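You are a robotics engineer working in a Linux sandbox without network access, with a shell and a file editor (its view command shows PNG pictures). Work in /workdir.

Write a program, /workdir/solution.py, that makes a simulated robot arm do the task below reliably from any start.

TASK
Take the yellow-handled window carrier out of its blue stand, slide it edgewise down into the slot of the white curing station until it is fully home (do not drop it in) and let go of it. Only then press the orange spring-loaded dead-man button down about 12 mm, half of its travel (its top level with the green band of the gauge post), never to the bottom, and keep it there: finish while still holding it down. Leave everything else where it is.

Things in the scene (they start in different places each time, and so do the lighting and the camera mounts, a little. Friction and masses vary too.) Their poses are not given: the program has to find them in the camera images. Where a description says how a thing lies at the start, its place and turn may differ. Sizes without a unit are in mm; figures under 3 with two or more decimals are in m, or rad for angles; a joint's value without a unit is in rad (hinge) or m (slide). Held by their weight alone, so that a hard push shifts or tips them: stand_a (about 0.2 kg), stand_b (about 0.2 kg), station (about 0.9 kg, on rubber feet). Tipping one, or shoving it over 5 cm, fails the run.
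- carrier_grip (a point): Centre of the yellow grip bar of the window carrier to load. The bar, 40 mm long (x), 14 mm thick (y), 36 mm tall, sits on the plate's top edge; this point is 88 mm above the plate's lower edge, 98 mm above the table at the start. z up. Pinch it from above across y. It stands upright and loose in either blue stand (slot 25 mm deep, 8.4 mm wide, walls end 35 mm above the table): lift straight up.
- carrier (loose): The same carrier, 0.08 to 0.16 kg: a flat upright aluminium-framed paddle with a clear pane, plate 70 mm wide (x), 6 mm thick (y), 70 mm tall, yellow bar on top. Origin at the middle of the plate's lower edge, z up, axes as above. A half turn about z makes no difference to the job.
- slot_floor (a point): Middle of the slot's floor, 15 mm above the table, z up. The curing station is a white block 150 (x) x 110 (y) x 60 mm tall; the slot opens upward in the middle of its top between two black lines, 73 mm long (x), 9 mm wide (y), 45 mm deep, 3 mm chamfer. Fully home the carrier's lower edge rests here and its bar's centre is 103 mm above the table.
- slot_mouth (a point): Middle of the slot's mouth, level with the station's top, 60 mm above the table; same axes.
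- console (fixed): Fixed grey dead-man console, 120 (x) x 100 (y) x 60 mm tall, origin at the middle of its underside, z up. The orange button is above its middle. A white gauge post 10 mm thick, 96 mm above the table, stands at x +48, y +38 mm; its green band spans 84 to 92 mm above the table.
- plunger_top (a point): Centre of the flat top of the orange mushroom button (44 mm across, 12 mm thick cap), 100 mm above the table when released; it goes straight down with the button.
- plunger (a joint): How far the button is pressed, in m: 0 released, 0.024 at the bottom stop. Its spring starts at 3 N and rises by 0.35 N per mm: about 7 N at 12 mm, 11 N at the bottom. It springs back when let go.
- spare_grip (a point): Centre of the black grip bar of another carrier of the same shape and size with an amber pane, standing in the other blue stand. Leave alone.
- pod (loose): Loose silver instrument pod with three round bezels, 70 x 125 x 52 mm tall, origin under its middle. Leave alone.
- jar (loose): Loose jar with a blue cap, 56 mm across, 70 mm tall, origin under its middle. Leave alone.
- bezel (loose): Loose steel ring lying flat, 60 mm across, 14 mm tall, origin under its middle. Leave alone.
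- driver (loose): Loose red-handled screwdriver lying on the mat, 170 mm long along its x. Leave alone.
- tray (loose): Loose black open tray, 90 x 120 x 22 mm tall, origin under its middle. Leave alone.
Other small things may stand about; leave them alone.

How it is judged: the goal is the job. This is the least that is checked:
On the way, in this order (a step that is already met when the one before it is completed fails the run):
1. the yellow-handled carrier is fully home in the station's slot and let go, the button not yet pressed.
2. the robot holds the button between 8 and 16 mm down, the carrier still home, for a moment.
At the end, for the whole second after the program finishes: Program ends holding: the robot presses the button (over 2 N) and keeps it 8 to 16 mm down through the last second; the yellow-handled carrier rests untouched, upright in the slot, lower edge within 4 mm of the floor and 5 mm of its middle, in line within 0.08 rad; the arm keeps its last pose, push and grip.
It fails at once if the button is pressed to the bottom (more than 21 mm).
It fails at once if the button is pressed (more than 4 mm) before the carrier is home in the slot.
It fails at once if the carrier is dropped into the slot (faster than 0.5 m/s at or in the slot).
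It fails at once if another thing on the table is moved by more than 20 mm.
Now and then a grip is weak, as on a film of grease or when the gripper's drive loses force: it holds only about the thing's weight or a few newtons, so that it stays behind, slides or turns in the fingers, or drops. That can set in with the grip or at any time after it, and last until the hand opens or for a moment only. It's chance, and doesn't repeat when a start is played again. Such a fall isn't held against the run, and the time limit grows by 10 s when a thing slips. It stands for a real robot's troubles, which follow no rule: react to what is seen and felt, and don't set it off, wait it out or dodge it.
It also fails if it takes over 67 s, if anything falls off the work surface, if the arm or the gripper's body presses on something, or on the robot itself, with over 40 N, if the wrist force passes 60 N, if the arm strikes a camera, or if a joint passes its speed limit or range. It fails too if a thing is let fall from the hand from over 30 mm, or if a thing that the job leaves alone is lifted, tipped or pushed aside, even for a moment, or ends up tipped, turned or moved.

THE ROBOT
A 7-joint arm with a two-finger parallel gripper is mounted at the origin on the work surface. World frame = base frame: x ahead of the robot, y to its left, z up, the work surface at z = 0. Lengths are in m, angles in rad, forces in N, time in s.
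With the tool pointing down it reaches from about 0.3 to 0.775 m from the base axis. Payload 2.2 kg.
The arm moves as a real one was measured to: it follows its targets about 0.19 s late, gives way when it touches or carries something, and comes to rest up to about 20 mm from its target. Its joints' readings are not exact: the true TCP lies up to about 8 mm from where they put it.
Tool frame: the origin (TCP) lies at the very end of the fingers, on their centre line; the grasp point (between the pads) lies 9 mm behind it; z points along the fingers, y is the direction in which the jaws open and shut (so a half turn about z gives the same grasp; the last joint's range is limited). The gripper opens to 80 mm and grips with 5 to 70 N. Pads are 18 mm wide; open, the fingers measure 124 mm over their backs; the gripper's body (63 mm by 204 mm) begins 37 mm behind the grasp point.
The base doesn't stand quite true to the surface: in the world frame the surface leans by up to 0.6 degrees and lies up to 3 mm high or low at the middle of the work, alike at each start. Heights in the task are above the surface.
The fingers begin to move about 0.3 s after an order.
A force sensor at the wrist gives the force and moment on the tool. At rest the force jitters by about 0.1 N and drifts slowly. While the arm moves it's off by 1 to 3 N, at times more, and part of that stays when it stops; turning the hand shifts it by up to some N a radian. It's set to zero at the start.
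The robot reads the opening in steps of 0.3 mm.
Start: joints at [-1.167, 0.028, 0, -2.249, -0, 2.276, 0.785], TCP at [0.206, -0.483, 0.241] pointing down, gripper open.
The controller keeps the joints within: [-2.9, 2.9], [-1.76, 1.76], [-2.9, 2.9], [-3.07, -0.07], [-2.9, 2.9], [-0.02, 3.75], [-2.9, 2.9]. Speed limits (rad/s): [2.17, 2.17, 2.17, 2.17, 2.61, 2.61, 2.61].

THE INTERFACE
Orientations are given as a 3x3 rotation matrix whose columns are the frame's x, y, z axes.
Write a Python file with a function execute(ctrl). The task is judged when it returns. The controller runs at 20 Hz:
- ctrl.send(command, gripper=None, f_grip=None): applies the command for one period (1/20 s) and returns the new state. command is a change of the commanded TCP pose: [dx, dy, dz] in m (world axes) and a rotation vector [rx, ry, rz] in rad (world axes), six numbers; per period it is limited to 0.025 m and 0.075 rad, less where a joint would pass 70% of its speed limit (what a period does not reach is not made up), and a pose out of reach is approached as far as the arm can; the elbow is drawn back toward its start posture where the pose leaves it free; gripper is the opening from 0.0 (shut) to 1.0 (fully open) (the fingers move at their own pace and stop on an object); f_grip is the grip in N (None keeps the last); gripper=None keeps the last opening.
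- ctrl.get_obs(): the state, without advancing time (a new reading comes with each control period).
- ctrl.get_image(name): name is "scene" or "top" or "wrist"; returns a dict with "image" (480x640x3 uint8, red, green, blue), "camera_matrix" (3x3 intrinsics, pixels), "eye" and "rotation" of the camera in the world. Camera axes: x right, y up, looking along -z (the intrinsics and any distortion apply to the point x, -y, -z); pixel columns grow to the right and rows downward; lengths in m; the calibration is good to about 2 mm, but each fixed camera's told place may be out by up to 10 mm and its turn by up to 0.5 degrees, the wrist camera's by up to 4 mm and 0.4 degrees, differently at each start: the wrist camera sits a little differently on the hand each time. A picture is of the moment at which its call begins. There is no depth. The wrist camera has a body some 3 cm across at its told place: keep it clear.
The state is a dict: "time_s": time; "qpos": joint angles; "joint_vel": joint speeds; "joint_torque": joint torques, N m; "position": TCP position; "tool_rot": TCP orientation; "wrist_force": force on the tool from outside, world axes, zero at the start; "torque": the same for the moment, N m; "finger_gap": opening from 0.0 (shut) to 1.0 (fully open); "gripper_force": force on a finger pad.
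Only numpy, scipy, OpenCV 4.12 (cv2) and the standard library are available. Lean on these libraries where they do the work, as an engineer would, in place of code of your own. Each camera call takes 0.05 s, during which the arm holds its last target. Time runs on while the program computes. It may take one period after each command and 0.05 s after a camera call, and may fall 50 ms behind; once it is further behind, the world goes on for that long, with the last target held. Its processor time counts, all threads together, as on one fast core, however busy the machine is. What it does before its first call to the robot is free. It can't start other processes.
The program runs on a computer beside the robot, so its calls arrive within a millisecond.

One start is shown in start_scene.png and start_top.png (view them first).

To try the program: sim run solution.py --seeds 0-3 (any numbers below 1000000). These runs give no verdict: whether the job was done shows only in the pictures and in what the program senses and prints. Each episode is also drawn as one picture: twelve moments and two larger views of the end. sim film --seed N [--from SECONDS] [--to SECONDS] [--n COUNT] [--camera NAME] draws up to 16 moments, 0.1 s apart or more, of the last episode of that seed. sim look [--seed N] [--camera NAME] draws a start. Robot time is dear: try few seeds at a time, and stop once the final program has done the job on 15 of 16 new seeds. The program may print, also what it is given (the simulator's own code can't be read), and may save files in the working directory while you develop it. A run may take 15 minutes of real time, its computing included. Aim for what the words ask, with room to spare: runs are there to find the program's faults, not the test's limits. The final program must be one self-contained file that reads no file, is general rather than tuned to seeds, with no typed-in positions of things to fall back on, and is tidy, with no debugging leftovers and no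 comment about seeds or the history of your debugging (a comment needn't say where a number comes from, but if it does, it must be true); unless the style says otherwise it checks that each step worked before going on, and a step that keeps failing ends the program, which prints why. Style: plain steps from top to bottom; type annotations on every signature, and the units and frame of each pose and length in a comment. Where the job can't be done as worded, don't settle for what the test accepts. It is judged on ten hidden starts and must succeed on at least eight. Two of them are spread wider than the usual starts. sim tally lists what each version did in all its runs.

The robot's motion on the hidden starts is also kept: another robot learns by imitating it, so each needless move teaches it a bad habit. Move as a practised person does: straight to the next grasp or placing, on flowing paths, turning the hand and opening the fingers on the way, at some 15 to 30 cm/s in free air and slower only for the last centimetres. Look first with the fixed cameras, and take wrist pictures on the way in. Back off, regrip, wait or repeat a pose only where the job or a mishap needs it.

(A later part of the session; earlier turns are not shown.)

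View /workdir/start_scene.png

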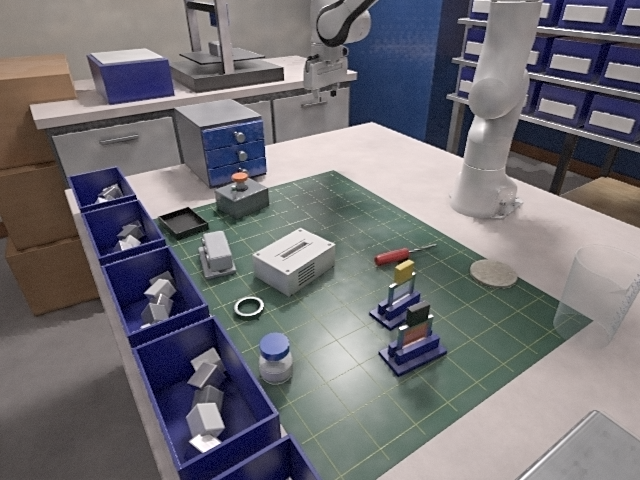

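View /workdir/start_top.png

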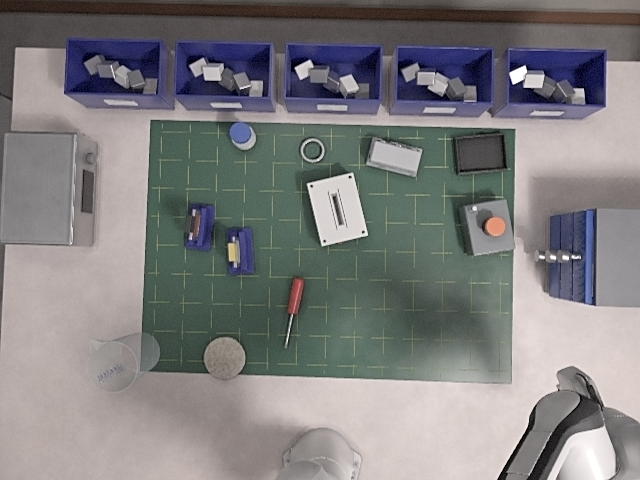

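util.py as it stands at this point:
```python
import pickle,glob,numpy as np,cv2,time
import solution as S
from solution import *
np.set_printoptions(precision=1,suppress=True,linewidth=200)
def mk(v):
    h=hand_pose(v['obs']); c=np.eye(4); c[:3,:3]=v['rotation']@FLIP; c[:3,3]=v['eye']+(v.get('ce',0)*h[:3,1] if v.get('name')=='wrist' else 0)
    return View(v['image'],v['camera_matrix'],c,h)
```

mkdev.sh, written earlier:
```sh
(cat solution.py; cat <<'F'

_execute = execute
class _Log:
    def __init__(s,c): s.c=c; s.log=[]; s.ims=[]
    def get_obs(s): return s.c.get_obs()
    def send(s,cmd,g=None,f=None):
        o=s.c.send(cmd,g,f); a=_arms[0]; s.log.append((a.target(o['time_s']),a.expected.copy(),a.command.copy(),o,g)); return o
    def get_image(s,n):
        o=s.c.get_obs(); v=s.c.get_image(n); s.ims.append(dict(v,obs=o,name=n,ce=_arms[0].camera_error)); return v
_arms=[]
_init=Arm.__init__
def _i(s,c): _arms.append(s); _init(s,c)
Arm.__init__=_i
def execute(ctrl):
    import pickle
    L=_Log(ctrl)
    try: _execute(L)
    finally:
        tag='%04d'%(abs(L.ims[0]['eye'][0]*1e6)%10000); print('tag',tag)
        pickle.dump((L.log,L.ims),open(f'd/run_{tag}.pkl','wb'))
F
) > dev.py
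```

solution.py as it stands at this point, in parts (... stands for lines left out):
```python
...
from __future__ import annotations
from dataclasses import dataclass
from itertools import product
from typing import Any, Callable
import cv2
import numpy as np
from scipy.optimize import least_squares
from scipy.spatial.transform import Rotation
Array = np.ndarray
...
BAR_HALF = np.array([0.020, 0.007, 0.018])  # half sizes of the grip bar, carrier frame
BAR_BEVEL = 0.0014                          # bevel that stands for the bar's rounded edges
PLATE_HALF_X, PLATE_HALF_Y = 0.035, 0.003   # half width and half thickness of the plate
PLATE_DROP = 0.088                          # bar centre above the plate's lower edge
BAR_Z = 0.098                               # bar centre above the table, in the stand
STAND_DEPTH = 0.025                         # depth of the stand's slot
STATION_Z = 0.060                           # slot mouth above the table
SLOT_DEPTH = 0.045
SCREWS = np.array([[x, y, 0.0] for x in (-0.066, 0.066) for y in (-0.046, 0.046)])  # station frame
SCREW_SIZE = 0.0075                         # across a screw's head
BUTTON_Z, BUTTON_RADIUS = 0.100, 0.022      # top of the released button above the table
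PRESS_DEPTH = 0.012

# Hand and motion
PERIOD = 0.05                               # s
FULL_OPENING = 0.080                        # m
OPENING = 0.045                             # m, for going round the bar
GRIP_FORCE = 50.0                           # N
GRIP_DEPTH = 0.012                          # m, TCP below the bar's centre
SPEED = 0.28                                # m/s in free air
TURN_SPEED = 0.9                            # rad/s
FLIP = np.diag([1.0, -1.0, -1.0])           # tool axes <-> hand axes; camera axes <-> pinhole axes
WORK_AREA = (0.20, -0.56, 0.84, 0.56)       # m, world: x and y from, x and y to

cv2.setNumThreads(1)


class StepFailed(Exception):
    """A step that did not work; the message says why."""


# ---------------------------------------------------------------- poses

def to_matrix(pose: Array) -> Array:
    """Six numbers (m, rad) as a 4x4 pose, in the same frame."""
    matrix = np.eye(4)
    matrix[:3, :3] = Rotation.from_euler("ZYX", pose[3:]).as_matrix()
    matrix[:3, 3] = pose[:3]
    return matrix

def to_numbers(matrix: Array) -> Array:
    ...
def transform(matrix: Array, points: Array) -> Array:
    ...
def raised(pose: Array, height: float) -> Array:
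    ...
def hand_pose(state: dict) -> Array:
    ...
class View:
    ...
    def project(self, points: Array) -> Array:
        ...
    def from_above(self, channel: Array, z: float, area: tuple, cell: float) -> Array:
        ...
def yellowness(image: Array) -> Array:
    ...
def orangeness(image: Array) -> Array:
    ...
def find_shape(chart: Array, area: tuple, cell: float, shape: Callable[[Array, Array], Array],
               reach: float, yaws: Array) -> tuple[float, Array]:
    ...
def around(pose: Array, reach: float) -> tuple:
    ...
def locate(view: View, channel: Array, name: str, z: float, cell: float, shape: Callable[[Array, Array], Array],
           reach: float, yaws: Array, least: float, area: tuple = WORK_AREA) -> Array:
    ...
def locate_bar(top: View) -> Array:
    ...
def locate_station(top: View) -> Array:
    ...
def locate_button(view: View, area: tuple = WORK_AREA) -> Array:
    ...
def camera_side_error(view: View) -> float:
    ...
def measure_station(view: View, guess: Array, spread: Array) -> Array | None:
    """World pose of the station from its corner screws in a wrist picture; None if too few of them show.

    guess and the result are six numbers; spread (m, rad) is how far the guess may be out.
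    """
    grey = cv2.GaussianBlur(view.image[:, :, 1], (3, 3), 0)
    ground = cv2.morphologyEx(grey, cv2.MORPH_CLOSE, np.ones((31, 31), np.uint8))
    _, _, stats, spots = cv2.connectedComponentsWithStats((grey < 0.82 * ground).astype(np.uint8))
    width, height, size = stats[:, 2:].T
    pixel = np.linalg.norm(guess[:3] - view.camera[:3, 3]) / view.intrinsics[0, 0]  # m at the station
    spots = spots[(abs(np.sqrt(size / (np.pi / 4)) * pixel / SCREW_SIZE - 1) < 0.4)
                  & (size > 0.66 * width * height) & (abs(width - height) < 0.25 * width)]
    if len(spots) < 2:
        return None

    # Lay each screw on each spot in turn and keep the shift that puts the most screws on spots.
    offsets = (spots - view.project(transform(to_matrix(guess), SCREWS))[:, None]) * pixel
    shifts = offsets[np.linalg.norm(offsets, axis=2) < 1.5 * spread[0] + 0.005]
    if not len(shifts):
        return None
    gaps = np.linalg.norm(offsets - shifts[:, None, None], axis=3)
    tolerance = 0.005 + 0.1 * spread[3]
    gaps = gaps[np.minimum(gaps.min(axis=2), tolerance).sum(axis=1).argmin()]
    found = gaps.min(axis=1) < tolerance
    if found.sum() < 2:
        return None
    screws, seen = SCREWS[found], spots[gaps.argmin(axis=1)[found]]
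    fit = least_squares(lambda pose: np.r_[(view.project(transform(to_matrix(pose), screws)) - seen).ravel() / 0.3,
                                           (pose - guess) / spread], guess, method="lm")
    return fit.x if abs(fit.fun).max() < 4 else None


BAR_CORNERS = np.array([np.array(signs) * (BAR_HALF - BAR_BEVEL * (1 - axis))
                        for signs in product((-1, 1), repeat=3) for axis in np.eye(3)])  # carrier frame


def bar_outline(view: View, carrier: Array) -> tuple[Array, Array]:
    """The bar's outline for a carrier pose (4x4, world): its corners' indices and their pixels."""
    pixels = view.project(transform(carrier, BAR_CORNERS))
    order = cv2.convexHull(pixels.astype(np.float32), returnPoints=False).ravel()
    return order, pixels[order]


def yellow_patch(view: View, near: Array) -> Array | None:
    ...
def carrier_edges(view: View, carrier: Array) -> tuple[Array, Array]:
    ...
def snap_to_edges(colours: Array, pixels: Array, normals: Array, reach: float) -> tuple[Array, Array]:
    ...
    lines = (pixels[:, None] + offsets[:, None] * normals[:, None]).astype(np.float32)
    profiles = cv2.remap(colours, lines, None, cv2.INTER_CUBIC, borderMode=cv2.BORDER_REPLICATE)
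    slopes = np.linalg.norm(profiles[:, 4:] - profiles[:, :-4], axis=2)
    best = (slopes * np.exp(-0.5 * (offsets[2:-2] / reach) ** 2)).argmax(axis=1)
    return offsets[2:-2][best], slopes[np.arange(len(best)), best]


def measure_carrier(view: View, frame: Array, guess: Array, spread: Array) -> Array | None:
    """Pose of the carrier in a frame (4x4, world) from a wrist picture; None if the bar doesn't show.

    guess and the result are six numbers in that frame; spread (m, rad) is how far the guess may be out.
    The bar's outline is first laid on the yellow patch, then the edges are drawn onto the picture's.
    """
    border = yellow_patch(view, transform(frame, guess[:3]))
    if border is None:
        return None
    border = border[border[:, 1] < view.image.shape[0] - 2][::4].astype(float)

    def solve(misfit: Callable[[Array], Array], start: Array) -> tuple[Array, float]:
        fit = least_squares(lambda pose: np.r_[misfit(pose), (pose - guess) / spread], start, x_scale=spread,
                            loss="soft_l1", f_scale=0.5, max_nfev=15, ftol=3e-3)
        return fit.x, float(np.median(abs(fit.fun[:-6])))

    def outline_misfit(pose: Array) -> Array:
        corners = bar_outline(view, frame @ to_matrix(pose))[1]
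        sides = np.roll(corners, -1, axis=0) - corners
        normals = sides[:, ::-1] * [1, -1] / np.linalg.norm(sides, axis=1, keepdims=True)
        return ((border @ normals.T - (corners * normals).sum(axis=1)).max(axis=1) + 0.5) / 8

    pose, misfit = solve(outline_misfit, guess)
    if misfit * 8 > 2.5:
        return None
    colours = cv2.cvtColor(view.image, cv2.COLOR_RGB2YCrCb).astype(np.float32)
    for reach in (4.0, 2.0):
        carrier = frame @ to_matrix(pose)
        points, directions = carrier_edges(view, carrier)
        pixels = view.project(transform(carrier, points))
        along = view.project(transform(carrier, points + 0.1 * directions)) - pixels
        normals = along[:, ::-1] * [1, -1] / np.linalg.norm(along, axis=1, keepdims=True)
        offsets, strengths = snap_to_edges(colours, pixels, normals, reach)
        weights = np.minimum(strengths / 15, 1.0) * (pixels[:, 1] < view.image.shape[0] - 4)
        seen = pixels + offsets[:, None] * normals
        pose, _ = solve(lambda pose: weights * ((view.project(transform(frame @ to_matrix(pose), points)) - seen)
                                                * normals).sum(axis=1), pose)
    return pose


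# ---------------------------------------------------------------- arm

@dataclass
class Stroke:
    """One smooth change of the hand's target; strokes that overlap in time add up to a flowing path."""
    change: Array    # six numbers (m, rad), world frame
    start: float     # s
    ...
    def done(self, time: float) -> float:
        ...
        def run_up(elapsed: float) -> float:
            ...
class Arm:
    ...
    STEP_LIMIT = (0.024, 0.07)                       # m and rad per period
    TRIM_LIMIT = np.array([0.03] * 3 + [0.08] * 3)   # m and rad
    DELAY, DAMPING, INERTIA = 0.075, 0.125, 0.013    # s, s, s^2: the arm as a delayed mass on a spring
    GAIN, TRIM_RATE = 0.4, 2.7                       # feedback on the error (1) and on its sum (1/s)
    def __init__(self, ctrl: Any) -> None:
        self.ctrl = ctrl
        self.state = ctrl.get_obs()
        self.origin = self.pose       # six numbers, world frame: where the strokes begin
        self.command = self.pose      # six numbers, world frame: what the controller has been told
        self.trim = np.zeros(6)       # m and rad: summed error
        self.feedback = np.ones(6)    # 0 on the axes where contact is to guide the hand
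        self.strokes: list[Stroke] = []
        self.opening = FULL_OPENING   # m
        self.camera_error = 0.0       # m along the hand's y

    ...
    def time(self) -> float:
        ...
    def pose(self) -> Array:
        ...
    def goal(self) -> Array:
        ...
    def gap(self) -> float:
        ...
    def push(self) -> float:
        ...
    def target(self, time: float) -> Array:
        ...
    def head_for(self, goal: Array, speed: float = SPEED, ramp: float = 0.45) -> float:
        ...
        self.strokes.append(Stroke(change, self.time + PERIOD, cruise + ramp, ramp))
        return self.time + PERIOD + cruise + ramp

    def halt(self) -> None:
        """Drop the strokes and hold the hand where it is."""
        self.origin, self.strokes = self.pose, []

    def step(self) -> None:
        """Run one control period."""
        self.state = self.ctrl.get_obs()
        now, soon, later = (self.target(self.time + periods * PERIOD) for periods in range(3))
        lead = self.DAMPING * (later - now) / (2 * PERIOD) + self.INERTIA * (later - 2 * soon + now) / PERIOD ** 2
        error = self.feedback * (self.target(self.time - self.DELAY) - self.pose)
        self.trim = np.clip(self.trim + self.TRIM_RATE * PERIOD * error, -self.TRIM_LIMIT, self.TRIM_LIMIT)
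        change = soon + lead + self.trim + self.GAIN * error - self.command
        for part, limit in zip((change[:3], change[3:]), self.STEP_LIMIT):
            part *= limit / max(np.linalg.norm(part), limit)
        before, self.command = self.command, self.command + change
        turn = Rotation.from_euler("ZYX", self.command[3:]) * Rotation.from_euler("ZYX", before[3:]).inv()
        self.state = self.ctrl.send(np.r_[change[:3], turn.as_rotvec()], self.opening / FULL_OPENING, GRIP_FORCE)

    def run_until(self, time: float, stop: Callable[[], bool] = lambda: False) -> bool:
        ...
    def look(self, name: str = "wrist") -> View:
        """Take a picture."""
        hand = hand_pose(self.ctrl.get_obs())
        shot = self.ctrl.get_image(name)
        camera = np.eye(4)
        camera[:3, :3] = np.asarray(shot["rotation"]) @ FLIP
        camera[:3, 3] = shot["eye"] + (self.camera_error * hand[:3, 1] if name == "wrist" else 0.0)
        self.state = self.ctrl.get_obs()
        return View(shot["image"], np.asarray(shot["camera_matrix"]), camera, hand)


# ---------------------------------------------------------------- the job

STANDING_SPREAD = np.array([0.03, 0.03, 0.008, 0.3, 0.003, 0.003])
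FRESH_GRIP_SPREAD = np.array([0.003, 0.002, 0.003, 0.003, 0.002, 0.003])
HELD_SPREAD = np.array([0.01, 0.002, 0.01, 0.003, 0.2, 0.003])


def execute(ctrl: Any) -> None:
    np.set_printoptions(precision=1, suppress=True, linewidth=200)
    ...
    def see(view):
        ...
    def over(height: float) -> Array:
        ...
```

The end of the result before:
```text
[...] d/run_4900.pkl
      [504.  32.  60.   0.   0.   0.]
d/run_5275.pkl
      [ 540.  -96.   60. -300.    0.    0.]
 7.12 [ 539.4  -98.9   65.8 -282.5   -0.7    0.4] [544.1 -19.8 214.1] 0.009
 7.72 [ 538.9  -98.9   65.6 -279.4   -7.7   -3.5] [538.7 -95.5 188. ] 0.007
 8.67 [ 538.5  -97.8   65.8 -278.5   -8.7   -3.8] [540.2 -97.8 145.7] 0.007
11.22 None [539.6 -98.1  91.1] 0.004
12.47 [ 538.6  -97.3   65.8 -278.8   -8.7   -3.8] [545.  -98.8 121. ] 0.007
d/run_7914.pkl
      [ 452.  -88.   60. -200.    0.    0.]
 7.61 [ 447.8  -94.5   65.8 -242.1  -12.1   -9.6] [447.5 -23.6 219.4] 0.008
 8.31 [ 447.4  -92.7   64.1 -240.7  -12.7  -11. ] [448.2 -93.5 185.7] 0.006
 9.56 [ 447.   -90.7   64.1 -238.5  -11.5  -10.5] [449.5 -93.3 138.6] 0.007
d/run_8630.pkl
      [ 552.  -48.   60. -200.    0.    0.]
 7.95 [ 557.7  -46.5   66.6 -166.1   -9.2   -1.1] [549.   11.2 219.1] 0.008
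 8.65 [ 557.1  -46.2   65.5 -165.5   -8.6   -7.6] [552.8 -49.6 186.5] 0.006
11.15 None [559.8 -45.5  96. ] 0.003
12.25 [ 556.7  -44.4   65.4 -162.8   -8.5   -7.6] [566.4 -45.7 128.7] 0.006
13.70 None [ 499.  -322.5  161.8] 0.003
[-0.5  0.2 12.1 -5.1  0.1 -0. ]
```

```bash
cd /workdir; cat > t2.py <<'E'
from util import *
rows=[]
for f in sorted(glob.glob('d/run_*')):
    log,ims=pickle.load(open(f,'rb'))
    r=[]
    for im in ims[4:9]:
        if im['obs']['finger_gap']>.2: continue
        g=im['image'][180:480,310:345,::-1]; r.append(g)
    rows+=r+[np.zeros((300,6,3),np.uint8)]
cv2.imwrite('m.png',cv2.resize(np.hstack(rows),None,fx=1.5,fy=3))
log,_=pickle.load(open('d/run_4808.pkl','rb')); np.set_printoptions(precision=3)
for l in log[-3:]: print(l[3]['wrist_force'],l[3]['torque'])
log,_=pickle.load(open('d/run_7914.pkl','rb'))
for l in log[-3:]: print(l[3]['wrist_force'],l[3]['torque'])
log,_=pickle.load(open('d/run_0478.pkl','rb'))
print([(round(l[3]['time_s'],2),round(l[3]['gripper_force'],1)) for l in log if 5.2<l[3]['time_s']<8])
E
python3 t2.py
```

View /workdir/m.png

```text
[ 1.804 -0.53  -0.604] [ 0.013 -0.051  0.033]
[ 2.358 -0.159 -0.397] [ 0.022 -0.058  0.028]
[-0.662 -0.609  8.797] [-0.008  0.367  0.022]
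[ 0.302  0.51  -0.382] [ 0.072 -0.018  0.002]
[-0.157  0.067 -0.906] [ 0.08  -0.008 -0.014]
[-0.171  0.343  7.06 ] [ 0.066  0.39  -0.007]
[(5.25, 0.0), (5.3, 0.0), (5.4, 49.8), (5.45, 49.8), (5.5, 49.8), (5.55, 49.8), (5.6, 49.8), (5.65, 49.8), (5.7, 49.8), (5.75, 49.8), (5.8, 49.8), (5.85, 49.8), (5.9, 49.8), (6.0, 49.8), (6.05, 49.8), (6.1, 49.8), (6.15, 49.8), (6.2, 49.8), (6.25, 49.8), (6.3, 49.8), (6.35, 49.8), (6.4, 49.8), (6.45, 49.8), (6.5, 49.8), (6.55, 49.8), (6.6, 49.8), (6.65, 49.8), (6.7, 49.8), (6.75, 49.8), (6.8, 49.8), (6.85, 49.8), (6.9, 49.8), (6.95, 49.8), (7.0, 49.8), (7.05, 49.8), (7.1, 49.8), (7.15, 49.8), (7.2, 49.8), (7.25, 28.1), (7.3, 14.8), (7.35, 13.7), (7.4, 13.6), (7.45, 13.6), (7.5, 13.6), (7.55, 13.6), (7.65, 13.6), (7.7, 13.6), (7.75, 13.6), (7.8, 13.6), (7.85, 13.6), (7.9, 13.6), (7.95, 13.6)]
```

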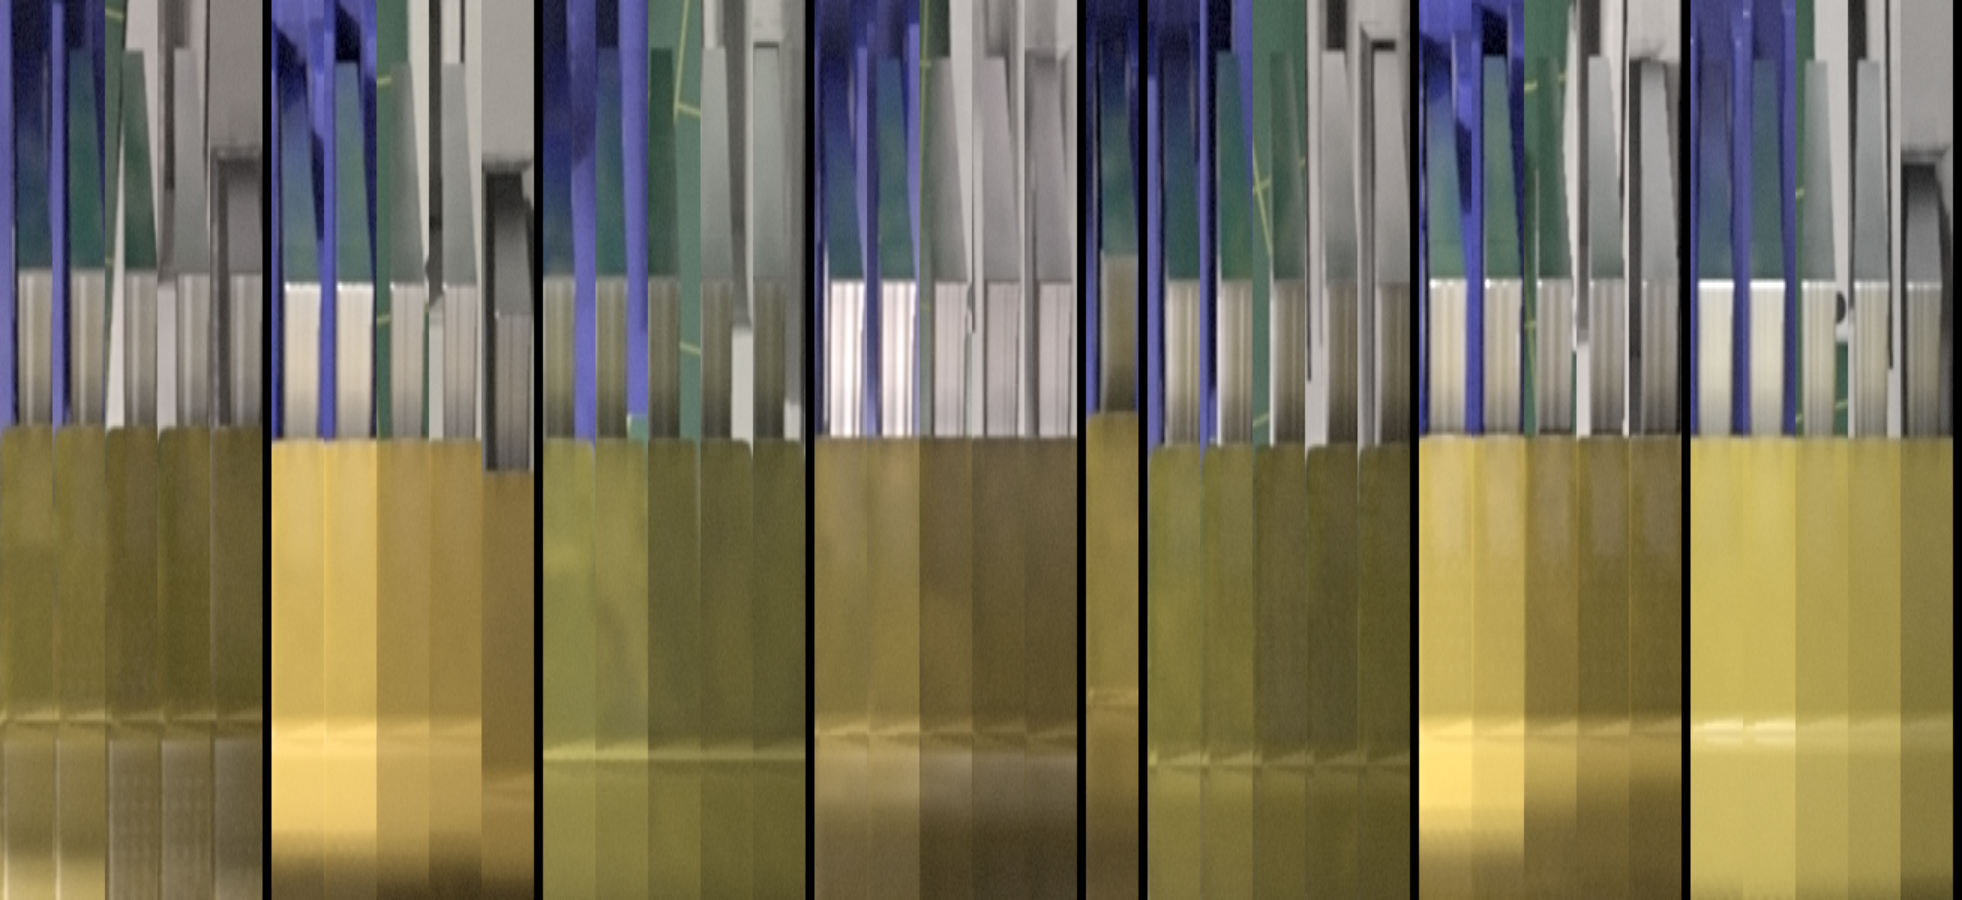

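```bash
cd /workdir; python3 - <<'E'
s=open('solution.py').read()
s=s.replace('''def measure_carrier(view: View, frame: Array, guess: Array, spread: Array) -> Array | None:''','''def ridge_row(view: View, carrier: Array) -> float:
    """Image row of the bright bevel at the near end of a held bar's top, for a rough pose (4x4, world)."""
    column, row = view.project(transform(carrier, BAR_RIDGE))[0]
    first = int(np.clip(row - 30, 0, view.image.shape[0] - 60))
    strip = cv2.getRectSubPix(view.image[:, :, 1], (31, 60), (column, first + 29.5), patchType=cv2.CV_32F)
    lines = cv2.morphologyEx(strip.mean(axis=1, keepdims=True), cv2.MORPH_TOPHAT, np.ones((9, 1), np.uint8))
    return first + float(cv2.blur(lines, (1, 5)).argmax())


def measure_carrier(view: View, frame: Array, guess: Array, spread: Array, in_hand: bool = False) -> Array | None:''')
s=s.replace('''  # carrier frame


def bar_outline''','''  # carrier frame
BAR_RIDGE = (BAR_HALF[None] - BAR_BEVEL / 2) * [1, 0, 1]                                 # carrier frame


def bar_outline''')
a=s.index("    colours = cv2.cvtColor"); b=s.index('# ---------------------------------------------------------------- arm')
s=s[:a]+'''    ridge = ridge_row(view, frame @ to_matrix(pose)) if in_hand else None
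    colours = cv2.cvtColor(view.image, cv2.COLOR_RGB2YCrCb).astype(np.float32)
    for reach in (4.0, 2.0):
        carrier = frame @ to_matrix(pose)
        points, directions = carrier_edges(view, carrier)
        pixels = view.project(transform(carrier, points))
        along = view.project(transform(carrier, points + 0.1 * directions)) - pixels
        normals = along[:, ::-1] * [1, -1] / np.linalg.norm(along, axis=1, keepdims=True)
        offsets, strengths = snap_to_edges(colours, pixels, normals, reach)
        weights = np.minimum(strengths / 15, 1.0) * (pixels[:, 1] < view.image.shape[0] - 4)
        lines = ((pixels * normals).sum(axis=1) + offsets)
        if in_hand:
            points, normals = np.vstack([points, BAR_RIDGE]), np.vstack([normals, [0, 1]])
            lines, weights = np.r_[lines, ridge], np.r_[weights, 2.0]
        pose, _ = solve(lambda pose: weights * (
            (view.project(transform(frame @ to_matrix(pose), points)) * normals).sum(axis=1) - lines), pose)
    return pose


'''+s[b:]
open('solution.py','w').write(s)
E
cat > t3.py <<'E'
from util import *
for f in sorted(glob.glob('d/run_*')):
    log,ims=pickle.load(open(f,'rb')); print(f)
    for im in ims[4:9]:
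        if im['obs']['finger_gap']>.2: continue
        v=mk(im); print(*[measure_carrier(v,v.hand,np.array(g),np.array([.01,.002,.01,.002,.2,.001]),True)*1000 for g in ([0,0,.013,0,0,0],[.003,0,.025,0,.15,0])])
E
python3 t3.py
```

```text
d/run_0326.pkl
[-1.8  0.3 12.2  1.4 -3.7  0.2] [-1.6  0.3 12.3  1.3 -2.8  0.2]
[-2.   0.2 12.   3.  -2.9  0.3] [-2.   0.2 12.   1.7 -3.4  0.3]
[-1.8  0.2 12.5  1.   6.7  0.1] [-1.8  0.2 12.5  0.7  7.   0. ]
[-2.1  0.3 12.3  0.5  9.6  0.1] [-2.1  0.3 12.4  0.5 10.4  0.1]
[-2.4  0.3 11.8  0.7  4.3  0.1] [-2.5  0.2 11.8  0.4  3.7  0. ]
d/run_0478.pkl
[ -2.5  -0.1  13.6   1.  -21.9   9.1] [ -2.5  -0.1  13.6   1.1 -21.3   9.3]
[ -2.7  -0.   13.3   0.7 -25.6   3.3] [ -2.6  -0.   13.5   0.8 -22.6   2. ]
[ -2.8   0.1  13.1   0.4 -28.5   0.3] [ -2.7   0.1  13.2   0.3 -26.4   0.2]
[ -3.    0.1  12.9   0.2 -26.6   0.2] [ -3.    0.1  13.    0.3 -25.7   0.2]
[ -3.7   0.1  16.9   0.2 -16.4   0.1] [ -3.7   0.1  16.9   0.2 -16.3   0.1]
d/run_2923.pkl
[ 0.   0.1 17.3  1.2 -0.6  0.6] [ 0.1  0.1 17.3  1.4 -0.2  0.5]
[-0.   0.1 17.1  0.9 -3.   0.3] [-0.   0.1 17.1  1.  -2.5  0.4]
[-0.1  0.1 17.1  0.7 -2.9  0.1] [ 0.1  0.1 17.3  0.6 -0.2  0.1]
[-0.3  0.2 16.9  0.5 -0.3  0.3] [-0.3  0.2 17.   0.5  0.6  0.3]
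[-0.9  0.2 16.1  0.6 -8.   0.3] [-0.7  0.2 16.4  0.5 -5.2  0.3]
d/run_4808.pkl
[-2.7 -0.4 12.7  0.7  7.5  0.5] [-2.5 -0.4 13.   0.3 -3.2  0.2]
[-3.1 -0.2 12.   0.5 -0.3  0.4] [-3.  -0.2 12.2  0.5 14.3  0.4]
[ -2.5  -0.1  13.3   0.2 -55.6   0.3] [ -2.5  -0.1  13.4   0.  -41.7   0.3]
[-3.2 -0.1 12.   0.1  2.6  0.1] [-3.1 -0.1 12.1  0.2 16.7  0.3]
[ -3.4  -0.1  11.8   0.6 -75.    0.4] [ -3.3  -0.1  11.9   0.6 -11.7   0.6]
d/run_4900.pkl
[-0.4  0.1 12.1 -0.8  5.9  0. ] [-0.4  0.1 12.2 -0.7  7.3  0. ]
d/run_5275.pkl
[-0.3 -0.1 17.4  1.5 -0.8  0.8] [-0.3 -0.1 17.4  1.1  0.3  0.6]
[-0.3 -0.1 17.4  1.2 -0.   0.6] [-0.2 -0.1 17.6  0.7  2.2  0.4]
[-0.2 -0.1 17.5  1.  -0.5  0.5] [-0.1 -0.1 17.6  0.6  1.4  0.3]
[-0.6 -0.1 17.1  0.3 -2.2  0.1] [-0.4 -0.1 17.3  0.1 -0.2  0. ]
[-0.9 -0.1 16.7  0.9 -5.3  3.1] [-0.9 -0.1 16.7  0.9 -4.2  0.8]
d/run_7914.pkl
[-1.2  0.1 15.   0.7 23.3  0.5] [-1.   0.2 15.3  0.9 27.4  8.8]
[-2.1 -0.  13.4  1.5  3.2  1.7] [-2.1 -0.  13.5  1.3  4.7  1.4]
[ -2.   -0.   13.7   1.3 -40.3   0.9] [ -2.    0.   13.7   1.3 -39.7   1.1]
[-2.1  0.  13.4  1.7  3.5  1.4] [-2.1  0.  13.4  1.4  3.9  1.2]
[ -2.7  -0.   12.7   0.9 -40.3   0.4] [ -2.7  -0.   12.7   0.7 -40.2   0.3]
d/run_8630.pkl
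[ -3.3  -0.1  11.4  -0.6 -19.4  -0.4] [ -3.2  -0.1  11.5  -0.5 -16.8  -0.3]
[ -3.3   0.1  11.5  -0.2 -17.5  -0.2] [ -3.3   0.1  11.5  -0.2 -17.   -0.2]
[ -3.3   0.1  11.7  -0.3 -12.5  -0.1] [ -3.2   0.1  11.8  -0.2 -11.   -0. ]
[ -3.3   0.1  11.7  -0.2 -11.1  -0. ] [-3.2  0.1 11.8 -0.1 -9.7 -0. ]
[-3.2  0.1 12.  -0.1 -5.3 -0.1] [-3.1  0.1 12.1 -0.1 -5.3 -0.1]
```

```bash
cd /workdir; python3 - <<'E'
s=open('solution.py').read()
s=s.replace('''    """A step that did not work; the message says why."""
''','''    """A step that did not work; the message says why."""


class Slipped(Exception):
    """The carrier is no longer in the fingers."""
''')
s=s.replace('''        self.camera_error = 0.0       # m along the hand's y
''','''        self.holding = False          # whether the carrier ought to be between the fingers
        self.camera_error = 0.0       # m along the hand's y
''')
s=s.replace('''    def step(self) -> None:
        """Run one control period."""
        self.state = self.ctrl.get_obs()
        now, soon, later = (self.target(self.time + periods * PERIOD) for periods in range(3))''','''    def step(self, ahead: float = 0.0) -> None:
        """Run one control period, aiming ahead (s) further along the path than usual."""
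        self.state = self.ctrl.get_obs()
        if self.holding and self.gap < BAR_HALF[1]:
            raise Slipped
        now, soon, later = (self.target(self.time + ahead + periods * PERIOD) for periods in range(3))''')
s=s.replace('''        """Take a picture."""
''','''        """Take a picture. The command stands still meanwhile, so a moving hand is sent ahead first."""
        if any(stroke.done(self.time) < 1 for stroke in self.strokes):
            self.step(ahead=PERIOD / 2)
''')
a=s.index('STANDING_SPREAD =')
s=s[:a]+'''# How far a pose may be out before it is measured: x, y, z (m), yaw, pitch, roll (rad)
STANDING_SPREAD = np.array([0.03, 0.03, 0.008, 0.3, 0.002, 0.002])
HELD_SPREAD = np.array([0.01, 0.002, 0.01, 0.002, 0.2, 0.001])
STATION_ROUGH = np.array([0.03, 0.03, 0.01, 0.15, 0.012, 0.012])
STATION_FINE = np.array([0.005, 0.005, 0.003, 0.02, 0.005, 0.005])


def dbg(arm, *a):
    np.set_printoptions(precision=1, suppress=True, linewidth=200)
    print('%.2f' % arm.time, *[x * 1000 if isinstance(x, np.ndarray) else x for x in a])


def see_standing(arm: Arm, guess: Array) -> Array:
    """World pose of the upright carrier, from a wrist picture."""
    carrier = measure_carrier(arm.look(), np.eye(4), guess, STANDING_SPREAD)
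    if carrier is None:
        raise StepFailed("the wrist camera doesn't find the carrier standing upright")
    return carrier * [1, 1, 1, 1, 0, 0]


def see_held(arm, view: View, held: Array, least_turn: float = 0.09) -> Array:
    """The carrier's pose in the hand frame, brought up to date; a turn under least_turn (rad) counts as noise."""
    seen = measure_carrier(view, view.hand, held, HELD_SPREAD, in_hand=True)
    dbg(arm, 'moved', None if seen is None else seen - held, round(arm.state['gripper_force']))
    if seen is None:
        return held
    return np.r_[seen[:3], 0.0, seen[4] if abs(seen[4] - held[4]) > least_turn else held[4], 0.0]


def see_station(view: View, station: Array, spread: Array) -> Array:
    """The station's world pose, brought up to date if the picture shows it."""
    seen = measure_station(view, station, spread)
    print('     station', None if seen is None else (seen - station) * 1000)
    return station if seen is None else seen


def hand_over_slot(station: Array, held: Array, height: float) -> Array:
    """World pose of the hand that has the carrier's lower edge height (m) above the slot's mouth."""
    # The grip took the carrier's pitch from the same table that the station stands on.
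    carrier = raised(station, PLATE_DROP + height) * [1, 1, 1, 1, 0, 1]
    return to_numbers(to_matrix(carrier) @ np.linalg.inv(to_matrix(held)))


def edge_height(arm: Arm, station: Array, held: Array) -> float:
    """Height (m) of the held carrier's lower edge above the slot's mouth."""
    return float(arm.pose[2] - hand_over_slot(station, held, 0.0)[2])


def grip_carrier(arm: Arm, carrier: Array) -> Array:
    """Come down on the bar and pinch it; returns the carrier's measured world pose."""
    arm.opening = OPENING
    end = arm.head_for(raised(carrier, 0.08), ramp=0.6)
    for height in (0.03, -GRIP_DEPTH):
        arm.run_until(end - 0.38)
        carrier = see_standing(arm, carrier)
        end = arm.head_for(raised(carrier, height), 0.12)
    arm.run_until(end - 0.15)
    arm.opening = 0.0
    arm.run_until(end + 1.2, lambda: arm.state["gripper_force"] > GRIP_FORCE / 2)
    dbg(arm, 'grip err', arm.pose - arm.goal, arm.gap, arm.state['gripper_force'])
    if abs(arm.gap - 2 * BAR_HALF[1]) > 0.003:
        raise Slipped
    return carrier


def lift_carrier(arm: Arm, carrier: Array) -> Array:
    """Draw the carrier straight up out of its stand; returns its pose in the hand frame."""
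    held = to_numbers(np.linalg.inv(to_matrix(arm.pose)) @ to_matrix(carrier)) * [1, 0, 1, 0, 1, 0]
    arm.holding = True
    end = arm.head_for(raised(arm.goal, LIFT), 0.2)
    arm.run_until(end - 0.62)
    return see_held(arm, arm.look(), held)


def bring_to_slot(arm: Arm, station: Array, held: Array) -> tuple[Array, Array, float]:
    """Carry the carrier over and down toward the slot; returns station, held and when it will be there (s)."""
    above = hand_over_slot(station, held, 0.0)
    end = arm.head_for(np.r_[above[:2], arm.goal[2], above[3:]], ramp=0.5)
    arm.run_until(end - 0.45)
    view = arm.look()
    station = measure_station(view, station, STATION_ROUGH)
    if station is None:
        raise StepFailed("the wrist camera doesn't find the station")
    end = arm.head_for(hand_over_slot(station, held, 0.03), 0.12)
    arm.run_until(end - 0.4)
    view = arm.look()
    station, held = see_station(view, station, STATION_FINE), see_held(arm, view, held)
    return station, held, arm.head_for(hand_over_slot(station, held, HOVER), 0.12, 0.4)


def slide_down(arm: Arm, station: Array, held: Array) -> None:
    """Slide the carrier into the slot until it meets the floor or is stopped."""
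    free = np.array(arm.state["wrist_force"])  # N, world axes: the reading without contact

    def stopped() -> bool:
        force = arm.state["wrist_force"] - free
        height = edge_height(arm, station, held)
        if height < 0:  # the slot guides the carrier from here, and the hand gives way to it
            if arm.feedback[0]: dbg(arm, 'mouth', arm.pose - hand_over_slot(station, held, 0))
            arm.feedback[[0, 1, 3, 4, 5]] = 0
            arm.trim[:2] += 0.0002 * (force[:2] - np.clip(force[:2], -1, 1))
        return force[2] > (4.0 if height < 0.002 - SLOT_DEPTH else 12.0)

    for height, speed, overlap in ((-0.003, 0.03, 0.3), (0.008 - SLOT_DEPTH, 0.07, 0.35), (-0.006 - SLOT_DEPTH, 0.025, -0.15)):
        if arm.run_until(arm.head_for(hand_over_slot(station, held, height), speed, 0.35) - overlap, stopped):
            break
    dbg(arm, 'stop', arm.pose - hand_over_slot(station, held, -SLOT_DEPTH), (arm.state["wrist_force"] - free).round(1).tolist())
    arm.halt()
    arm.feedback[:] = 1


def insert_carrier(arm: Arm, station: Array, held: Array) -> Array:
    """Take the held carrier to the floor of the slot; returns the station's measured world pose."""
    station, held, end = bring_to_slot(arm, station, held)
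    for shift in (0.0, 0.0, 0.003, -0.003):  # m along the slot, should it keep catching on the rim
        arm.run_until(end - 0.25)
        station = see_station(arm.look(), station, STATION_FINE)
        slide_down(arm, station, held - [shift, 0, 0, 0, 0, 0])
        held = see_held(arm, arm.look(), held, least_turn=0.04)
        if edge_height(arm, station, held) < 0.003 - SLOT_DEPTH:
            return station
        print("The carrier stopped short of the floor; lining it up again.")
        end = arm.head_for(hand_over_slot(station, held, HOVER), 0.08, 0.35) + 0.3
    raise StepFailed("the carrier keeps catching on the slot")


def let_go(arm: Arm, expected: Array) -> Array:
    """Open the fingers and rise clear; returns the carrier's world pose as seen on the way up."""
    arm.holding, arm.opening = False, OPENING
    if not arm.run_until(arm.time + 1.5, lambda: arm.gap > 2 * BAR_HALF[1] + 0.004):
        raise StepFailed("the fingers don't open")
    arm.run_until(arm.head_for(np.r_[arm.goal[:2], expected[2] + 0.05, arm.goal[3:]], 0.2) - 0.4)
    return see_standing(arm, expected)


def is_home(carrier: Array, station: Array) -> bool:
    """Whether a carrier pose is down in the slot of a station pose (both world frame)."""
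    x, y, z = transform(np.linalg.inv(to_matrix(station)), carrier[:3])
    print('     home', x, y, z)
    return abs(x) < 0.006 and abs(y) < 0.009 and abs(z - (PLATE_DROP - SLOT_DEPTH)) < 0.004


def press_button(arm: Arm, button: Array) -> None:
    """Touch the button with the shut fingertips, push it half down and leave the arm holding it there."""
    arm.opening = 0.0
    button = np.r_[button[:3], np.arctan2(button[1], button[0]) / 2, 0.0, 0.0]
    arm.run_until(arm.head_for(raised(button, 0.05), ramp=0.5) - 0.4)
    button[:2] = locate_button(arm.look(), around(button, 0.07))[:2]
    arm.run_until(arm.head_for(raised(button, 0.008), 0.12) - 0.35)
    free = arm.push
    if not arm.run_until(arm.head_for(raised(button, -0.016), 0.025, 0.3) + 0.3, lambda: arm.push - free > 2):
        raise StepFailed("the fingers meet no button")
    arm.halt()
    touch = arm.pose  # the spring's preload keeps the button up until the push passes 3 N
    end = arm.head_for(raised(touch, -PRESS_DEPTH), 0.025, 0.3)
    arm.run_until(end + 2.0, lambda: touch[2] - arm.pose[2] > PRESS_DEPTH - 0.0005)
    arm.run_until(arm.time + 0.2)
    depth, push = touch[2] - arm.pose[2], arm.push - free
    dbg(arm, 'touch', touch - button)
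    if abs(depth - PRESS_DEPTH) > 0.003 or not 4.5 < push < 10:
        raise StepFailed(f"the button is {depth * 1000:.0f} mm down under {push:.1f} N")
    print(f"The carrier is home and the button is held {depth * 1000:.1f} mm down with {push:.1f} N.")


def execute(ctrl: Any) -> None:
    arm = Arm(ctrl)
    try:
        top = arm.look("top")
        rough, station = locate_bar(top), locate_station(top)
        arm.camera_error = camera_side_error(arm.look())
        button = locate_button(top)
        carrier = grip_carrier(arm, rough)
        station[:3] += carrier[:3] - rough[:3]
        button[:3] += carrier[:3] - rough[:3]
        held = lift_carrier(arm, carrier)
        station = insert_carrier(arm, station, held)
        carrier = let_go(arm, raised(station, PLATE_DROP - SLOT_DEPTH))
        if not is_home(carrier, station):
            raise StepFailed("not home")
        press_button(arm, button)
    except Slipped:
        dbg(arm, 'SLIPPED')
        arm.holding = False
        arm.halt(); arm.run_until(arm.time + 1); arm.look(); arm.look('top'); arm.look('scene')
    except StepFailed as reason:
        print(f"Stopped: {reason}.")
'''
s=s.replace("SPEED = 0.28 ","LIFT = 0.125                                # m, carries the plate over the spare carrier\nHOVER = 0.008                               # m, lower edge above the mouth at the last picture\nSPEED = 0.28 ",1)
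open('solution.py','w').write(s)
E
sh mkdev.sh; sim run dev.py --seeds 2,4,5,8-12 2>&1 | grep -v drawn
```

```text
seed 2: ran (21.2 s)
  peaks (forces smoothed over 0.04 s; joint_speed as a share of its limit): {'wrist_N': 16.47, 'joint_speed': 0.31}
  printed:
    5.50 grip err [ 0.5  0.5 -1.2 -7.2 -3.7 -6.4] 0.013486708074534162 49.62668716907501
    6.10 moved [-1.7 -0.   0.2  1.6 -0.3  1.7] 50
         station [-0.3  1.5 -1.7  1.5  0.3  0. ]
    8.25 moved [-0.1  0.  -0.1  0.9 -0.   0.8] 50
         station [-0.3  1.7 -0.1  1.8  1.4  0.5]
    9.60 mouth [ 2.4 -1.  -0.8  0.9 -0.6 -1.6]
    9.80 stop [  4.7  -0.7  43.6  -2.4 -17.4   1.6] [-2.4, 0.3, 13.2]
    9.85 moved [  0.1   0.2   0.2   0.8 -12.3  14.3] 50
    The carrier stopped short of the floor; lining it up again.
         station [-0.1  0.5  0.4  0.7 -1.1 -0.2]
    11.50 mouth [-4.   0.6 -0.1  1.6 14.2  1.1]
    11.55 stop [-3.5  0.9 43.3  1.7 11.4  0.9] [-0.4, 1.2, 13.5]
    11.60 moved [-0.2 -0.1 -0.4  0.7 16.5  7.5] 50
    The carrier stopped short of the floor; lining it up again.
         station [ 0.1 -0.2  0.  -0.2 -0.2 -0. ]
    13.30 mouth [-5.9  0.8 -2.  -0.2 15.7 -1.4]
    14.25 stop [-2.4  1.  -0.   1.  18.9 -5.3] [-1.3, 1.5, 4.7]
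    14.30 moved [-0.4 -0.   0.   0.8 13.1  0.4] 50
         home 0.0006632494248539067 -0.0005025235467140815 0.04285582086767691
    19.90 touch [ 0.1 -0.4 -2.2 -0.1  5.   1.1]
    The carrier is home and the button is held 11.7 mm down with 7.0 N.
    tag 7914
seed 4: ran (17.7 s)
  peaks (forces smoothed over 0.04 s; joint_speed as a share of its limit): {'wrist_N': 7.0, 'joint_speed': 0.35}
  printed:
    5.40 grip err [ 1.   0.5 -1.2 -7.1 -3.4 -7.3] 0.013486708074534162 49.71523940563202
    6.00 moved [-1.6 -0.1 -0.5  0.7 -7.5  0.7] 50
         station [-0.6 -0.2 -1.   0.3  0.6 -0.4]
    7.70 moved [-0.   0.1  0.1 -0.  -4.3  0.2] 50
         station [-0.4  1.1 -0.   1.6  1.2  0.7]
    9.05 mouth [-0.1  0.1 -1.2  1.7  0.9 -1. ]
    10.10 stop [-1.6  0.1 -1.5  2.1  0.4 -1.4] [-2.1, 0.2, 12.7]
    10.15 moved [-0.1 -0.1 -0.1  0.8  1.3  0.2] 50
         home -0.0009706281429392449 0.0005121273125882064 0.04102468006569311
    16.40 touch [ 1.1  1.6  1.8 -0.9  6.7 12.2]
    The carrier is home and the button is held 12.0 mm down with 7.1 N.
    tag 4808
seed 5: ran (17.5 s)
  peaks (forces smoothed over 0.04 s; joint_speed as a share of its limit): {'wrist_N': 8.04, 'joint_speed': 0.37}
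  printed:
    5.70 grip err [  0.6   1.1  -0.6 -14.6  -0.4  -2. ] 0.013486708074534162 49.67998445034027
    6.30 moved [-1.2  0.2 -0.5 -0.3 -9.4 -0.1] 50
         station [-0.3 -0.3 -0.7  1.3 -0.2 -4.2]
    8.05 moved [0.2 0.  0.3 0.1 1.8 0.1] 50
         station [-0.7  1.3 -0.4  1.5  0.1  0. ]
    9.35 mouth [ 0.6 -0.1 -0.3  2.3  0.8  1.3]
    10.50 stop [ 0.4  1.  -1.   5.1 -0.1 -0.7] [-3.6, 0.7, 9.7]
    10.55 moved [-0.2 -0.1 -0.3  1.2 -2.4  0.2] 50
         home 0.00014935120165771032 0.0001879197982832953 0.041747558521995014
    16.20 touch [ 1.  -0.  -0.3  1.   2.3 -1.1]
    The carrier is home and the button is held 11.7 mm down with 6.8 N.
    tag 4900
seed 8: ran (17.5 s)
  peaks (forces smoothed over 0.04 s; joint_speed as a share of its limit): {'wrist_N': 7.44, 'joint_speed': 0.3}
  printed:
    5.15 grip err [ 0.3  0.2 -0.5 -4.3 -0.7 -6.4] 0.013486708074534162 49.619792103767395
    5.75 moved [-1.4 -0.1 -0.6  0.6 -0.9  0.2] 50
         station [-0.4  0.8 -1.7 -0.   2.   0.6]
    7.75 moved [-0.7  0.1 -0.8  0.6 -1.8  1. ] 50
         station [-0.2  1.6 -0.1  0.3  0.7  0.4]
    9.05 mouth [ 0.1  0.3 -0.4  2.8 -0.1  2.6]
    10.15 stop [-0.7  0.5 -0.9  2.1 -3.   3.4] [-0.4, -0.0, 5.4]
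    10.20 moved [ 0.2 -0.1  0.5  0.2  5.2  0.2] 50
         home 0.00029522745032473097 0.002401415551194108 0.043560258994592656
    16.20 touch [-0.9 -1.4 -3.4 -4.   1.1 -2.2]
    The carrier is home and the button is held 11.7 mm down with 6.3 N.
    tag 6859
seed 9: ran (19.3 s)
  peaks (forces smoothed over 0.04 s; joint_speed as a share of its limit): {'wrist_N': 7.16, 'joint_speed': 0.49}
  printed:
    6.15 grip err [-1.1 -0.8 -2.2 -0.6  1.  -0.3] 0.013486708074534162 49.73083555698395
    6.75 moved [-1.1 -0.2 -0.1  1.8  0.2  2.8] 50
         station [-0.4  1.3 -1.8  2.   0.6 -1.1]
    9.65 moved [-0.6 -0.  -0.6  0.4 -5.1  0.1] 50
         station [-0.4  1.4 -0.2  1.1  0.3  0.1]
    11.00 mouth [ 0.2 -0.5 -0.8 -0.1  0.9 -0.1]
    12.10 stop [-1.1  0.4 -0.7  0.7 -3.2  0.6] [-1.1, 0.6, 5.7]
    12.15 moved [ 0.2  0.   0.1  0.6 -1.2  0.2] 50
         home -0.0004200519424424898 -0.00027109095279322093 0.0434628128940882
    18.00 touch [ 1.3 -0.2 -4.9 -2.4  2.3  5.6]
    The carrier is home and the button is held 11.6 mm down with 6.9 N.
    tag 7935
seed 10: ran (17.2 s, 0.05 s of it while the program computed)
  peaks (forces smoothed over 0.04 s; joint_speed as a share of its limit): {'wrist_N': 10.0, 'joint_speed': 0.27}
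  printed:
    5.45 grip err [ 0.9  0.3 -0.9 -0.3 -0.8 -2.2] 0.013486708074534162 49.905327558517456
    6.05 moved [-1.1 -0.2  0.4  5.7  8.1  0.2] 50
         station [-0.6 -0.1 -0.7  3.3 -1.1 -3.1]
    7.85 moved [-0.9  0.2 -1.3  0.2 -3.6  0.1] 50
         station [-0.4  1.1 -0.1  2.9 -0.6 -0.3]
    9.15 mouth [ 0.7 -0.4 -0.7 -1.1  1.   0.3]
    10.25 stop [-0.1 -0.1 -1.4  1.8  2.5 -4.6] [-6.0, 0.8, 19.6]
    10.30 moved [ 0.  -0.   0.2  1.7  0.3  0.2] 50
         home 2.3339608019257163e-05 -0.0006786268296104618 0.04186495167918184
    15.90 touch [ 0.7  0.7 -0.4  0.6  6.6  2. ]
    The carrier is home and the button is held 11.7 mm down with 6.6 N.
    tag 2171
seed 11: ran (8.75 s)
  peaks (forces smoothed over 0.04 s; joint_speed as a share of its limit): {'wrist_N': 20.95, 'joint_speed': 0.37}
  printed:
    5.70 grip err [ 2.   1.4 -0.4  0.1  0.4  0.3] 0.013486708074534162 49.9883633852005
    6.30 moved [ -5.3   0.1 -29.2  -6.4 -17.7  -0.7] 0
    6.30 SLIPPED
    tag 9848
seed 12: ran (19.05 s, 0.05 s of it while the program computed)
  peaks (forces smoothed over 0.04 s; joint_speed as a share of its limit): {'wrist_N': 7.26, 'joint_speed': 0.39}
  printed:
    6.00 grip err [ 0.1  0.5 -1.1 -6.9  0.8  0.1] 0.013486708074534162 49.958932399749756
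    6.60 moved [-1.7  0.1 -0.9  0.3  2.3  0.2] 50
         station [-0.3  0.1 -1.1  0.4 -1.3 -0.7]
    9.05 moved [ 0.2 -0.   0.3  1.1  5.1  0.5] 50
         station [-0.3  1.  -0.1  0.6  0.   0.1]
    10.35 mouth [ 0.4  0.6 -0.  -0.3 -0.4  4.5]
    11.40 stop [-0.8  0.6 -0.1 -1.5 -1.8  6.4] [0.1, 0.5, 7.7]
    11.45 moved [-0.4 -0.  -0.5  0.4  0.3  0.2] 50
         home 2.771908190424277e-05 0.0019298012840774925 0.04293395523746611
    17.75 touch [ 1.2 -0.2 -7.3 -4.  -1.   7.7]
    The carrier is home and the button is held 11.6 mm down with 7.0 N.
    tag 2443
8 run
```

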